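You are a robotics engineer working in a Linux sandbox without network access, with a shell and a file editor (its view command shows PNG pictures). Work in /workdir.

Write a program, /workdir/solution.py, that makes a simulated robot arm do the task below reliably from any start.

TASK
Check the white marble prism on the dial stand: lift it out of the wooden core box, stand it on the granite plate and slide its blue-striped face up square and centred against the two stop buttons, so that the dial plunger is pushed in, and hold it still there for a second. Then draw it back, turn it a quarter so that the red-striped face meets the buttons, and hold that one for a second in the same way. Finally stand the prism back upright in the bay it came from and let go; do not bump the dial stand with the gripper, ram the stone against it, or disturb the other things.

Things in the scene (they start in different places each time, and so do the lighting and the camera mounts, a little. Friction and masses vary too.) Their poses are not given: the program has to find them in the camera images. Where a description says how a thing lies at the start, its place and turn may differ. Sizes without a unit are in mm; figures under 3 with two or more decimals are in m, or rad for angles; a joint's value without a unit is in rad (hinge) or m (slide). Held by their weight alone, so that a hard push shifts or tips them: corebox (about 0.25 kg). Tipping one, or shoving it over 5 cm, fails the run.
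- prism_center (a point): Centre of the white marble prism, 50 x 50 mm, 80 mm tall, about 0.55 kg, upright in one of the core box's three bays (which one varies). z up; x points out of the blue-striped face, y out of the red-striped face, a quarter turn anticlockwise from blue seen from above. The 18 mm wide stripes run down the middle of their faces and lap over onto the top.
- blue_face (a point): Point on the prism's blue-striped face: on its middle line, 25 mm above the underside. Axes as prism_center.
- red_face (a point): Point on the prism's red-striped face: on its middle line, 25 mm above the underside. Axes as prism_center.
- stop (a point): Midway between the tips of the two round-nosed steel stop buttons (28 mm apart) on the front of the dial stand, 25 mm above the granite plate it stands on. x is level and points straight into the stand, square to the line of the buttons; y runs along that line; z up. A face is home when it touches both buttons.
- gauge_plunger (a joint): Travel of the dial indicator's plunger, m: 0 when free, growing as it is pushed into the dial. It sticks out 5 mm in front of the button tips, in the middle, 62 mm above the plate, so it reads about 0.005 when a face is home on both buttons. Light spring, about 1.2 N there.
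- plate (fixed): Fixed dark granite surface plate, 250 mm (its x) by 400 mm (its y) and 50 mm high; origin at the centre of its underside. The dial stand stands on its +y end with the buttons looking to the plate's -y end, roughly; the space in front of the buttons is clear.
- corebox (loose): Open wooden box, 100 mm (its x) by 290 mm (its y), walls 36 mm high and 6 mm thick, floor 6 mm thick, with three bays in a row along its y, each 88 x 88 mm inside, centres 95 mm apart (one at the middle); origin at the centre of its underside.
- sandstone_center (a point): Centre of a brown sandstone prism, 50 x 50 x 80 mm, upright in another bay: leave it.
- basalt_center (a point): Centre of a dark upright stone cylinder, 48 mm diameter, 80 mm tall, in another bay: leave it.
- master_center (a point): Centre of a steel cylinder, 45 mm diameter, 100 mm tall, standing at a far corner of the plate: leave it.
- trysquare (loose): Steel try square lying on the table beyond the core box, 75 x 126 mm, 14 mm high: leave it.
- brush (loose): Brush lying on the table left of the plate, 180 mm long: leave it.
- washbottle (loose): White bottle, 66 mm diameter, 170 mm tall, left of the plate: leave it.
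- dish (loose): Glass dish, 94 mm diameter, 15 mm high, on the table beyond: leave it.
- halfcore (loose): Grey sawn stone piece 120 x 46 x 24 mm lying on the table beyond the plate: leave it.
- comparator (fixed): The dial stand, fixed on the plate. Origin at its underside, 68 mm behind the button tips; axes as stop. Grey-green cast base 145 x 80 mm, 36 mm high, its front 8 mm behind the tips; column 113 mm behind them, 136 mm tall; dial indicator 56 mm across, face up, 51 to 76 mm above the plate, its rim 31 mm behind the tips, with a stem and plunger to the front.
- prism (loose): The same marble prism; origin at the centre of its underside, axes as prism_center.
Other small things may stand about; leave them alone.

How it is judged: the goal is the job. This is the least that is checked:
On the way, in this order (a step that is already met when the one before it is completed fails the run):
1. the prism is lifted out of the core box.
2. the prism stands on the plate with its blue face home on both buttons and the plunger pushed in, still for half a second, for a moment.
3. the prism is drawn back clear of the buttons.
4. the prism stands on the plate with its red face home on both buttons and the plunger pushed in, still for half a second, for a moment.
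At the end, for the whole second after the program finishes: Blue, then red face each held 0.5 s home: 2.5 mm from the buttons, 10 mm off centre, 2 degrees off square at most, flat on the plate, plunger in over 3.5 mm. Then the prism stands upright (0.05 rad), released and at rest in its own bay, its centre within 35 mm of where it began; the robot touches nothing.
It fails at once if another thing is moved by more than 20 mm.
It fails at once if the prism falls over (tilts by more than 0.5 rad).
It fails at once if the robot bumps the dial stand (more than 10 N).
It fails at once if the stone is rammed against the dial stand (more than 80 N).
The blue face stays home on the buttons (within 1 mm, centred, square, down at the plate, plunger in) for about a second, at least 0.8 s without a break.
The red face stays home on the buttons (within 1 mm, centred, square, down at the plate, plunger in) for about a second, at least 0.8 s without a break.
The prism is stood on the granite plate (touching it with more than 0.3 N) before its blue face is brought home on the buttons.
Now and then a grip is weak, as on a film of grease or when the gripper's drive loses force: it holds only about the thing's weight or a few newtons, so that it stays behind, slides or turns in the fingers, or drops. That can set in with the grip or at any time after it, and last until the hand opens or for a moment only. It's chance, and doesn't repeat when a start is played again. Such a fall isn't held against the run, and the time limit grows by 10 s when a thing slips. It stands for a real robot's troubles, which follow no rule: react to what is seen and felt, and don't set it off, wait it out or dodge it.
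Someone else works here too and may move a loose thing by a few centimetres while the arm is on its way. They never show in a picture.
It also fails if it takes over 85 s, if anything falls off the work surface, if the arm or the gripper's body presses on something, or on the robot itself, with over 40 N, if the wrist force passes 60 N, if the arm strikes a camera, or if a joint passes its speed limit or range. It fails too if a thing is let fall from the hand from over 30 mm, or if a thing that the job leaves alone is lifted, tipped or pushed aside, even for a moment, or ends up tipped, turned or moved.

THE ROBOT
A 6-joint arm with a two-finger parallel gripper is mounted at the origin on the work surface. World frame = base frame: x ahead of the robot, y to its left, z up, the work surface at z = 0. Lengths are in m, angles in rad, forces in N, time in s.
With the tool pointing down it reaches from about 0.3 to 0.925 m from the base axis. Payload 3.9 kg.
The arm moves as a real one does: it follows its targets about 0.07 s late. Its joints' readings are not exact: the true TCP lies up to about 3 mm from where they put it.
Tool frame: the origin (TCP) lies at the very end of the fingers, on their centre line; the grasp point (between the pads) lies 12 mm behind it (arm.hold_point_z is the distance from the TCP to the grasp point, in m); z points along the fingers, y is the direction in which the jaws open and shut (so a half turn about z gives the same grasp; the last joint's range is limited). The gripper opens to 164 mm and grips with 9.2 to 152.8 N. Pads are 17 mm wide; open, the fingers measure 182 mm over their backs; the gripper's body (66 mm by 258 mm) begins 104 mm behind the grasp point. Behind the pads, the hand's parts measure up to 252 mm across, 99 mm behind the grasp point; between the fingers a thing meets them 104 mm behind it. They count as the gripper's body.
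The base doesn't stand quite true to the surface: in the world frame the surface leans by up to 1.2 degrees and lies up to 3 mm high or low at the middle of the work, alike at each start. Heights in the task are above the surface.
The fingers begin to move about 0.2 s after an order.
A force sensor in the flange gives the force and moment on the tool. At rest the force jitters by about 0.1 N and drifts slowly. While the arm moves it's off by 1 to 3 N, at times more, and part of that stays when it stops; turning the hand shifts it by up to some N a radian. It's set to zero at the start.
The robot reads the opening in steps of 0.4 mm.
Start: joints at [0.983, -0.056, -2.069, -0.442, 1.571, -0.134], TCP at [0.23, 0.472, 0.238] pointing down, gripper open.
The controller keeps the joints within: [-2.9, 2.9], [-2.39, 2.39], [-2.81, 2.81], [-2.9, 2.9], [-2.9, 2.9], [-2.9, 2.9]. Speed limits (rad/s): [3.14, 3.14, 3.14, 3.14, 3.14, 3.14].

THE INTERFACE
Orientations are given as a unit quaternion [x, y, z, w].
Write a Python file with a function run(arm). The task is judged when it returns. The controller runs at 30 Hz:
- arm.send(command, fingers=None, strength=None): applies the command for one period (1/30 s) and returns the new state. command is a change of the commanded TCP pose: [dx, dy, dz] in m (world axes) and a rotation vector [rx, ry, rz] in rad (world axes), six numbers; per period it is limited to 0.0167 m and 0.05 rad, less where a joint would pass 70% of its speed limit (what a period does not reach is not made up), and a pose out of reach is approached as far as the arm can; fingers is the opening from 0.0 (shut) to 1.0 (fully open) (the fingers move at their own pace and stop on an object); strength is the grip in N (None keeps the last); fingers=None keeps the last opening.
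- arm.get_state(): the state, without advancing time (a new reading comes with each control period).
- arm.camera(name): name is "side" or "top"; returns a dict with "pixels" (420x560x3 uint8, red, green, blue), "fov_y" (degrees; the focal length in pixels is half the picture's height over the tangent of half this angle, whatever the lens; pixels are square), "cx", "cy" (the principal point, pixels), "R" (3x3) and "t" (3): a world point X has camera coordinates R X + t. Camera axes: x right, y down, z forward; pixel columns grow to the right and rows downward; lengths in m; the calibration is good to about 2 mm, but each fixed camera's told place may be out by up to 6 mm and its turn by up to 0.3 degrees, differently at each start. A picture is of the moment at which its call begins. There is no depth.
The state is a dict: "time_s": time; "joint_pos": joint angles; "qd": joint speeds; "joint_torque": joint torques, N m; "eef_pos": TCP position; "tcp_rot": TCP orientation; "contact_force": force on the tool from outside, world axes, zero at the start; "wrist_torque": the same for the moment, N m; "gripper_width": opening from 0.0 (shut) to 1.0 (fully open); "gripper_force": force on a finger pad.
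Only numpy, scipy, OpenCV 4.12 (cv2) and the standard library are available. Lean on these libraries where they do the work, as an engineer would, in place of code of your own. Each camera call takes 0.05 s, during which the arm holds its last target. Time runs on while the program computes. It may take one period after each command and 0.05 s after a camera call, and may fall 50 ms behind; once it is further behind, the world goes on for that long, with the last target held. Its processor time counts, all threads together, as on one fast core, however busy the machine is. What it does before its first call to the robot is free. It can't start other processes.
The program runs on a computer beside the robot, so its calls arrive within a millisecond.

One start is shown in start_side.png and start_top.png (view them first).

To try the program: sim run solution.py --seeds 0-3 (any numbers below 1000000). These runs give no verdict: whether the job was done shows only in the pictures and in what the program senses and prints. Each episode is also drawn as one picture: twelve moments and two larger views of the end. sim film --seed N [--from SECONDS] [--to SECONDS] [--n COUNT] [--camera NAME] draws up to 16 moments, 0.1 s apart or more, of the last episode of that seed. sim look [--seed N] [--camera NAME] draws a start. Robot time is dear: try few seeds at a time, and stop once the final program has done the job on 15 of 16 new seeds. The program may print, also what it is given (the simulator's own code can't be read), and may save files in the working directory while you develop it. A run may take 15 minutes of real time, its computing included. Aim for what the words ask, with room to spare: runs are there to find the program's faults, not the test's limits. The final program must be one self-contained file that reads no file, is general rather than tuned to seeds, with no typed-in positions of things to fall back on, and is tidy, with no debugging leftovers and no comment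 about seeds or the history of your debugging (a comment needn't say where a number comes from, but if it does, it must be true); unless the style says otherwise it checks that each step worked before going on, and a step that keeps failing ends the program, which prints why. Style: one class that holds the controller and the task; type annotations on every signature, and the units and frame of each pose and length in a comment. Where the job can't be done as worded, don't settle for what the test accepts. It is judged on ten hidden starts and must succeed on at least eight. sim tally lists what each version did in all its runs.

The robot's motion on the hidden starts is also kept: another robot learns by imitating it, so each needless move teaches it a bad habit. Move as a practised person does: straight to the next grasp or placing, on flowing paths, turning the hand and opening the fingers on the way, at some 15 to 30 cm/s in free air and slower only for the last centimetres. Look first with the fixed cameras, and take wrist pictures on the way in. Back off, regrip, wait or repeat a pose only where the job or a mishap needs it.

View /workdir/start_side.png

View /workdir/start_top.png

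```bash
cd /workdir; ls -la; sim --help; sim run --help; sim look --help; sim film --help; nproc; python3 -V
```

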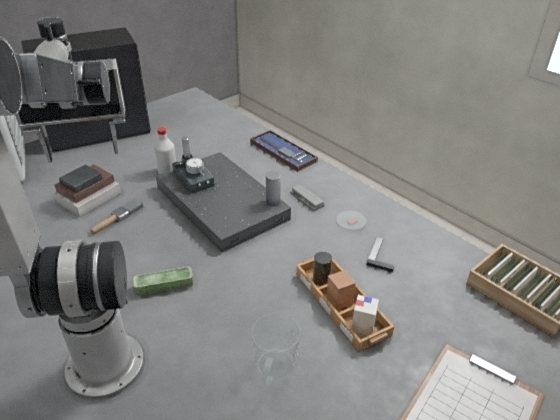

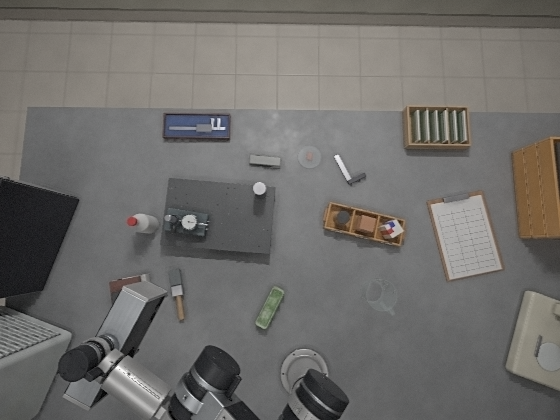

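```text
total 620
drwxr-xr-x  3 agent agent   4096 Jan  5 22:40 .
drwxr-xr-x 23 root  root    4096 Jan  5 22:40 ..
drwxr-xr-x  2 agent agent   4096 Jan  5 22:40 pics
-rw-r--r--  1 agent agent 320686 Jan  1  1970 start_side.png
-rw-r--r--  1 agent agent 297271 Jan  1  1970 start_top.png
usage: sim [-h] {run,look,film,tally} ...

positional arguments:
  {run,look,film,tally}

options:
  -h, --help            show this help message and exit
usage: sim run [-h] [--seeds SEEDS] [--film] program

positional arguments:
  program

options:
  -h, --help     show this help message and exit
  --seeds SEEDS
  --film
usage: sim look [-h] [--seed SEED] [--camera CAMERA]

options:
  -h, --help       show this help message and exit
  --seed SEED
  --camera CAMERA
usage: sim film [-h] [--seed SEED] [--from START] [--to STOP] [--n N]
                [--camera CAMERA]

options:
  -h, --help       show this help message and exit
  --seed SEED
  --from START
  --to STOP
  --n N
  --camera CAMERA
4
Python 3.13.15
```

```bash
cd /workdir; mkdir -p d; cat > cap.py <<'E'
import numpy as np, pickle, os, time
def run(arm):
    s=arm.get_state()
    c={n:[arm.camera(n) for _ in range(3)] for n in("top","side")}
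    k=int(abs(c['top'][0]['t'][0])*1e7)
    pickle.dump((s,c),open(f'd/cap_{k}.pkl','wb'))
    print(k,s)
    for n in c:
        x=c[n][0]; print(n,{a:b for a,b in x.items() if a!='pixels'}, -np.array(x['R']).T@x['t'])
E
time sim run cap.py --seeds 0-7; ls d pics
```

```text
seed 0: ran (1.6 s)
  peaks (forces smoothed over 0.04 s; joint_speed as a share of its limit): {'wrist_N': 0.03, 'joint_speed': 0.0}
  printed:
    1025355 {'time_s': 0.0, 'joint_pos': array([ 0.98279119, -0.05624016, -2.06952677, -0.44137705,  1.57079867,
           -0.13422059]), 'qd': array([ 6.89785886e-04, -7.58506613e-04, -6.78051684e-04, -7.30989082e-04,
           -7.86740468e-04,  5.20479977e-05]), 'joint_torque': array([ 6.80262859e-02, -3.16512342e+01,  2.94674502e+01, -7.77872458e+00,
            7.79676875e-03,  4.36264768e-03]), 'eef_pos': array([0.22994133, 0.47151984, 0.23803305]), 'tcp_rot': array([ 8.48047685e-01,  5.29919630e-01, -5.07742886e-04,  2.28075924e-04]), 'contact_force': array([0., 0., 0.]), 'wrist_torque': array([-5.35762595e-05, -7.53835088e-04,  4.56002684e-04]), 'gripper_force': 0.0, 'gripper_width': 0.9988723637693525}
    top {'fov_y': 66.25140573580298, 'cx': 278.7593994947871, 'cy': 204.51481636423998, 'R': array([[-0.00730622, -0.99996175, -0.00480831],
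           [-0.98653381,  0.00799363, -0.163362  ],
           [ 0.16339419,  0.00355   , -0.98655448]]), 't': array([0.10253551, 0.62178165, 1.1317696 ])} [0.42923319 0.09354352 1.21862089]
    side {'fov_y': 43.75491134710299, 'cx': 282.5565032777646, 'cy': 208.24357769026676, 'R': array([[ 0.75013693, -0.66125992,  0.0054686 ],
           [-0.39148234, -0.4507342 , -0.80223454],
           [ 0.53295044,  0.59964489, -0.59698394]]), 't': array([-0.3974972 ,  0.35756059,  1.17992522])} [-0.19068568 -0.80922032  0.99341763]
seed 1: ran (1.6 s)
  peaks (forces smoothed over 0.04 s; joint_speed as a share of its limit): {'wrist_N': 0.03, 'joint_speed': 0.0}
  printed:
    1255258 {'time_s': 0.0, 'joint_pos': array([ 0.98280077, -0.05623138, -2.06954014, -0.44138659,  1.57080137,
           -0.13419524]), 'qd': array([ 0.00010219, -0.00034429, -0.00055273, -0.00041271,  0.00084836,
            0.00079346]), 'joint_torque': array([ 7.03559330e-02, -3.16653215e+01,  2.94727673e+01, -7.77712917e+00,
            1.96681321e-02,  1.00696460e-02]), 'eef_pos': array([0.22993417, 0.47151958, 0.23802334]), 'tcp_rot': array([ 8.48051861e-01,  5.29912941e-01, -5.14042956e-04,  2.29446923e-04]), 'contact_force': array([0., 0., 0.]), 'wrist_torque': array([0.00873738, 0.00582458, 0.00329234]), 'gripper_force': 0.0, 'gripper_width': 0.9988723637693525}
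    top {'fov_y': 66.25140573580298, 'cx': 278.7593994947871, 'cy': 204.51481636423998, 'R': array([[-0.01988028, -0.99974401, -0.0108023 ],
           [-0.98490535,  0.02144109, -0.17176068],
           [ 0.17194833,  0.00722459, -0.98507948]]), 't': array([0.12552584, 0.61612942, 1.14965082])} [0.41164412 0.10397747 1.23968021]
    side {'fov_y': 43.75491134710299, 'cx': 282.5565032777646, 'cy': 208.24357769026676, 'R': array([[ 0.73489719, -0.67779321, -0.02285773],
           [-0.42338317, -0.432202  , -0.79620859],
           [ 0.52978562,  0.59480903, -0.60459028]]), 't': array([-0.37530285,  0.37798552,  1.18353108])} [-0.19117603 -0.7949866   1.00792814]
seed 2: ran (1.6 s)
  peaks (forces smoothed over 0.04 s; joint_speed as a share of its limit): {'wrist_N': 0.03, 'joint_speed': 0.0}
  printed:
    889013 {'time_s': 0.0, 'joint_pos': array([ 0.98281368, -0.05623105, -2.06953398, -0.44137795,  1.57079094,
           -0.13418754]), 'qd': array([-3.77348865e-06, -8.74810080e-04,  7.13219802e-04, -7.07671893e-05,
            4.36633466e-04, -5.72750821e-04]), 'joint_torque': array([ 6.80648789e-02, -3.16747912e+01,  2.94670304e+01, -7.77893875e+00,
            8.77156694e-03, -7.67304892e-03]), 'eef_pos': array([0.22993083, 0.47152092, 0.2380246 ]), 'tcp_rot': array([ 8.48050477e-01,  5.29915153e-01, -5.13174471e-04,  2.34782953e-04]), 'contact_force': array([0., 0., 0.]), 'wrist_torque': array([-0.00013413,  0.00126935,  0.00095721]), 'gripper_force': 0.0, 'gripper_width': 0.9988723637693525}
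    top {'fov_y': 66.25140573580298, 'cx': 278.7593994947871, 'cy': 204.51481636423998, 'R': array([[ 0.01433788, -0.99968096,  0.0207941 ],
           [-0.98577938, -0.01761469, -0.16711893],
           [ 0.16743189, -0.01810227, -0.98571744]]), 't': array([0.08890137, 0.62725325, 1.15871831])} [0.42305227 0.12089732 1.24514611]
    side {'fov_y': 43.75491134710299, 'cx': 282.5565032777646, 'cy': 208.24357769026676, 'R': array([[ 0.73686303, -0.67599604,  0.00788886],
           [-0.40855062, -0.45457332, -0.79148562],
           [ 0.53862721,  0.57999349, -0.61113687]]), 't': array([-0.39929048,  0.37566865,  1.19320087])} [-0.19498841 -0.79119858  1.02969532]
seed 3: ran (1.6 s)
  peaks (forces smoothed over 0.04 s; joint_speed as a share of its limit): {'wrist_N': 0.03, 'joint_speed': 0.0}
  printed:
    1108389 {'time_s': 0.0, 'joint_pos': array([ 0.98280438, -0.05623278, -2.06954355, -0.44137904,  1.57081427,
           -0.13420029]), 'qd': array([-1.43708411e-04, -6.95275728e-05,  2.65864104e-04,  9.83770716e-05,
           -2.46095092e-04, -3.73208210e-04]), 'joint_torque': array([ 5.90733889e-02, -3.16907012e+01,  2.94646102e+01, -7.76688621e+00,
            1.38410490e-02, -1.47513961e-03]), 'eef_pos': array([0.22992708, 0.47151941, 0.23802053]), 'tcp_rot': array([ 8.48049567e-01,  5.29916607e-01, -5.21059860e-04,  2.25537862e-04]), 'contact_force': array([0., 0., 0.]), 'wrist_torque': array([-0.00687845,  0.00107735,  0.00524362]), 'gripper_force': 0.0, 'gripper_width': 0.9988723637693525}
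    top {'fov_y': 66.25140573580298, 'cx': 278.7593994947871, 'cy': 204.51481636423998, 'R': array([[ 0.02326887, -0.9996369 , -0.01358791],
           [-0.99024716, -0.02117853, -0.13770269],
           [ 0.13736492,  0.01665958, -0.9903804 ]]), 't': array([0.11083892, 0.60560722, 1.17237522])} [0.43607851 0.10409327 1.24599725]
    side {'fov_y': 43.75491134710299, 'cx': 282.5565032777646, 'cy': 208.24357769026676, 'R': array([[ 0.73777052, -0.67497467,  0.01019104],
           [-0.3971893 , -0.44624952, -0.80193642],
           [ 0.54583452,  0.58759728, -0.59732246]]), 't': array([-0.38446277,  0.36294202,  1.17058212])} [-0.21114214 -0.7853708   0.99418949]
seed 4: ran (1.6 s)
  peaks (forces smoothed over 0.04 s; joint_speed as a share of its limit): {'wrist_N': 0.03, 'joint_speed': 0.0}
  printed:
    1110819 {'time_s': 0.0, 'joint_pos': array([ 0.98280303, -0.05623098, -2.06953668, -0.44137135,  1.57080337,
           -0.13420094]), 'qd': array([ 1.72011779e-04, -2.92867564e-04, -6.88158125e-05, -7.56631076e-04,
           -4.70418883e-04,  2.54171560e-04]), 'joint_torque': array([ 6.61913479e-02, -3.16831266e+01,  2.94645620e+01, -7.77467850e+00,
           -8.35986389e-04, -5.81332194e-03]), 'eef_pos': array([0.22993089, 0.47151787, 0.23802162]), 'tcp_rot': array([ 8.48049748e-01,  5.29916315e-01, -5.20009457e-04,  2.31044089e-04]), 'contact_force': array([0., 0., 0.]), 'wrist_torque': array([ 0.00122018, -0.00228215,  0.01067934]), 'gripper_force': 0.0, 'gripper_width': 0.9988723637693525}
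    top {'fov_y': 66.25140573580298, 'cx': 278.7593994947871, 'cy': 204.51481636423998, 'R': array([[ 0.01192492, -0.99972374, -0.02025426],
           [-0.98473264, -0.00822333, -0.17387931],
           [ 0.17366472,  0.02201852, -0.98455866]]), 't': array([0.11108195, 0.62326316, 1.15012391])} [0.41268699 0.09085253 1.2429869 ]
    side {'fov_y': 43.75491134710299, 'cx': 282.5565032777646, 'cy': 208.24357769026676, 'R': array([[ 0.76709176, -0.64153561, -0.00151808],
           [-0.39305429, -0.46810688, -0.79144442],
           [ 0.50702915,  0.60770718, -0.61123925]]), 't': array([-0.39123335,  0.35522649,  1.21360897])} [-0.17559995 -0.82222505  1.02235353]
seed 5: ran (1.6 s)
  peaks (forces smoothed over 0.04 s; joint_speed as a share of its limit): {'wrist_N': 0.03, 'joint_speed': 0.0}
  printed:
    1102804 {'time_s': 0.0, 'joint_pos': array([ 0.9828051 , -0.05624114, -2.06953918, -0.44139365,  1.57080519,
           -0.13421298]), 'qd': array([ 4.95771624e-04,  4.02689499e-04, -2.41384734e-04, -1.13574467e-03,
            1.83648118e-04,  3.86879800e-05]), 'joint_torque': array([ 6.72539802e-02, -3.17028162e+01,  2.94538018e+01, -7.76972698e+00,
           -3.71933853e-03,  5.06697291e-03]), 'eef_pos': array([0.2299328 , 0.47152367, 0.23803051]), 'tcp_rot': array([ 8.48046016e-01,  5.29922303e-01, -5.06726287e-04,  2.24041414e-04]), 'contact_force': array([0., 0., 0.]), 'wrist_torque': array([-0.0102777 , -0.00361478, -0.00087683]), 'gripper_force': 0.0, 'gripper_width': 0.9988723637693525}
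    top {'fov_y': 66.25140573580298, 'cx': 278.7593994947871, 'cy': 204.51481636423998, 'R': array([[-0.01613862, -0.99981916,  0.01005974],
           [-0.98712931,  0.01433118, -0.15928069],
           [ 0.15910772, -0.01250083, -0.98718208]]), 't': array([0.11028049, 0.61059718, 1.14944594])} [0.42163243 0.115879   1.23085938]
    side {'fov_y': 43.75491134710299, 'cx': 282.5565032777646, 'cy': 208.24357769026676, 'R': array([[ 0.73072181, -0.68226999, -0.02352211],
           [-0.41845522, -0.42041611, -0.80507486],
           [ 0.53938934,  0.59812871, -0.59270666]]), 't': array([-0.36872819,  0.39302687,  1.1903722 ])} [-0.2081722  -0.79833314  1.01328432]
seed 6: ran (1.6 s)
  peaks (forces smoothed over 0.04 s; joint_speed as a share of its limit): {'wrist_N': 0.03, 'joint_speed': 0.0}
  printed:
    882167 {'time_s': 0.0, 'joint_pos': array([ 0.98279033, -0.05624271, -2.06953952, -0.44138315,  1.57078776,
           -0.1341892 ]), 'qd': array([-0.00019447,  0.00023852,  0.00023547, -0.00082372, -0.00035045,
            0.00031756]), 'joint_torque': array([ 6.28507582e-02, -3.16842604e+01,  2.94663196e+01, -7.76461101e+00,
            1.90529645e-02,  4.86927777e-03]), 'eef_pos': array([0.22994235, 0.47151457, 0.2380288 ]), 'tcp_rot': array([ 8.48056228e-01,  5.29905956e-01, -5.07363808e-04,  2.33898122e-04]), 'contact_force': array([0., 0., 0.]), 'wrist_torque': array([ 0.00127121, -0.006878  ,  0.00474263]), 'gripper_force': 0.0, 'gripper_width': 0.9988723637693525}
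    top {'fov_y': 66.25140573580298, 'cx': 278.7593994947871, 'cy': 204.51481636423998, 'R': array([[ 0.01264817, -0.99991465, -0.00327216],
           [-0.98899215, -0.01202739, -0.14747837],
           [ 0.14742643,  0.00510147, -0.98905987]]), 't': array([0.08821677, 0.62680127, 1.15309092])} [0.44878967 0.08986556 1.23320424]
    side {'fov_y': 43.75491134710299, 'cx': 282.5565032777646, 'cy': 208.24357769026676, 'R': array([[ 0.76217547, -0.64691851,  0.02418684],
           [-0.36993834, -0.4658997 , -0.80379294],
           [ 0.53125717,  0.60368362, -0.59441728]]), 't': array([-0.40228098,  0.36186537,  1.18786639])} [-0.19058598 -0.80874553  1.00668304]
seed 7: ran (1.6 s)
  peaks (forces smoothed over 0.04 s; joint_speed as a share of its limit): {'wrist_N': 0.03, 'joint_speed': 0.0}
  printed:
    1051157 {'time_s': 0.0, 'joint_pos': array([ 0.98279384, -0.05623065, -2.06954157, -0.44139734,  1.57080345,
           -0.13420988]), 'qd': array([-7.39571115e-05, -4.61981509e-04,  2.17769984e-04, -3.00822195e-04,
            6.26340438e-04, -4.39119357e-04]), 'joint_torque': array([ 6.59123954e-02, -3.16721482e+01,  2.94576121e+01, -7.75436572e+00,
            5.39892024e-04, -1.48746358e-02]), 'eef_pos': array([0.22993836, 0.4715205 , 0.23802457]), 'tcp_rot': array([ 8.48049820e-01,  5.29916211e-01, -5.10559817e-04,  2.26727341e-04]), 'contact_force': array([0., 0., 0.]), 'wrist_torque': array([ 0.0081052 , -0.00282513, -0.00748357]), 'gripper_force': 0.0, 'gripper_width': 0.9988723637693525}
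    top {'fov_y': 66.25140573580298, 'cx': 278.7593994947871, 'cy': 204.51481636423998, 'R': array([[ 0.0295996 , -0.99939104, -0.01847722],
           [-0.98398123, -0.02588214, -0.17638328],
           [ 0.17579764,  0.02340211, -0.98414812]]), 't': array([0.10511578, 0.62023626, 1.13019642])} [0.40850359 0.09465582 1.22362225]
    side {'fov_y': 43.75491134710299, 'cx': 282.5565032777646, 'cy': 208.24357769026676, 'R': array([[ 0.74433201, -0.66735017, -0.02477132],
           [-0.41826913, -0.43696001, -0.79631456],
           [ 0.52059658,  0.6030835 , -0.6043753 ]]), 't': array([-0.36213395,  0.36424391,  1.21227615])} [-0.20920694 -0.81361387  1.01375195]
8 run
d:
cap_1025355.pkl
cap_1051157.pkl
cap_1102804.pkl
cap_1108389.pkl
cap_1110819.pkl
cap_1255258.pkl
cap_882167.pkl
cap_889013.pkl

pics:

real	0m10.096s
user	0m0.007s
sys	0m0.026s
```

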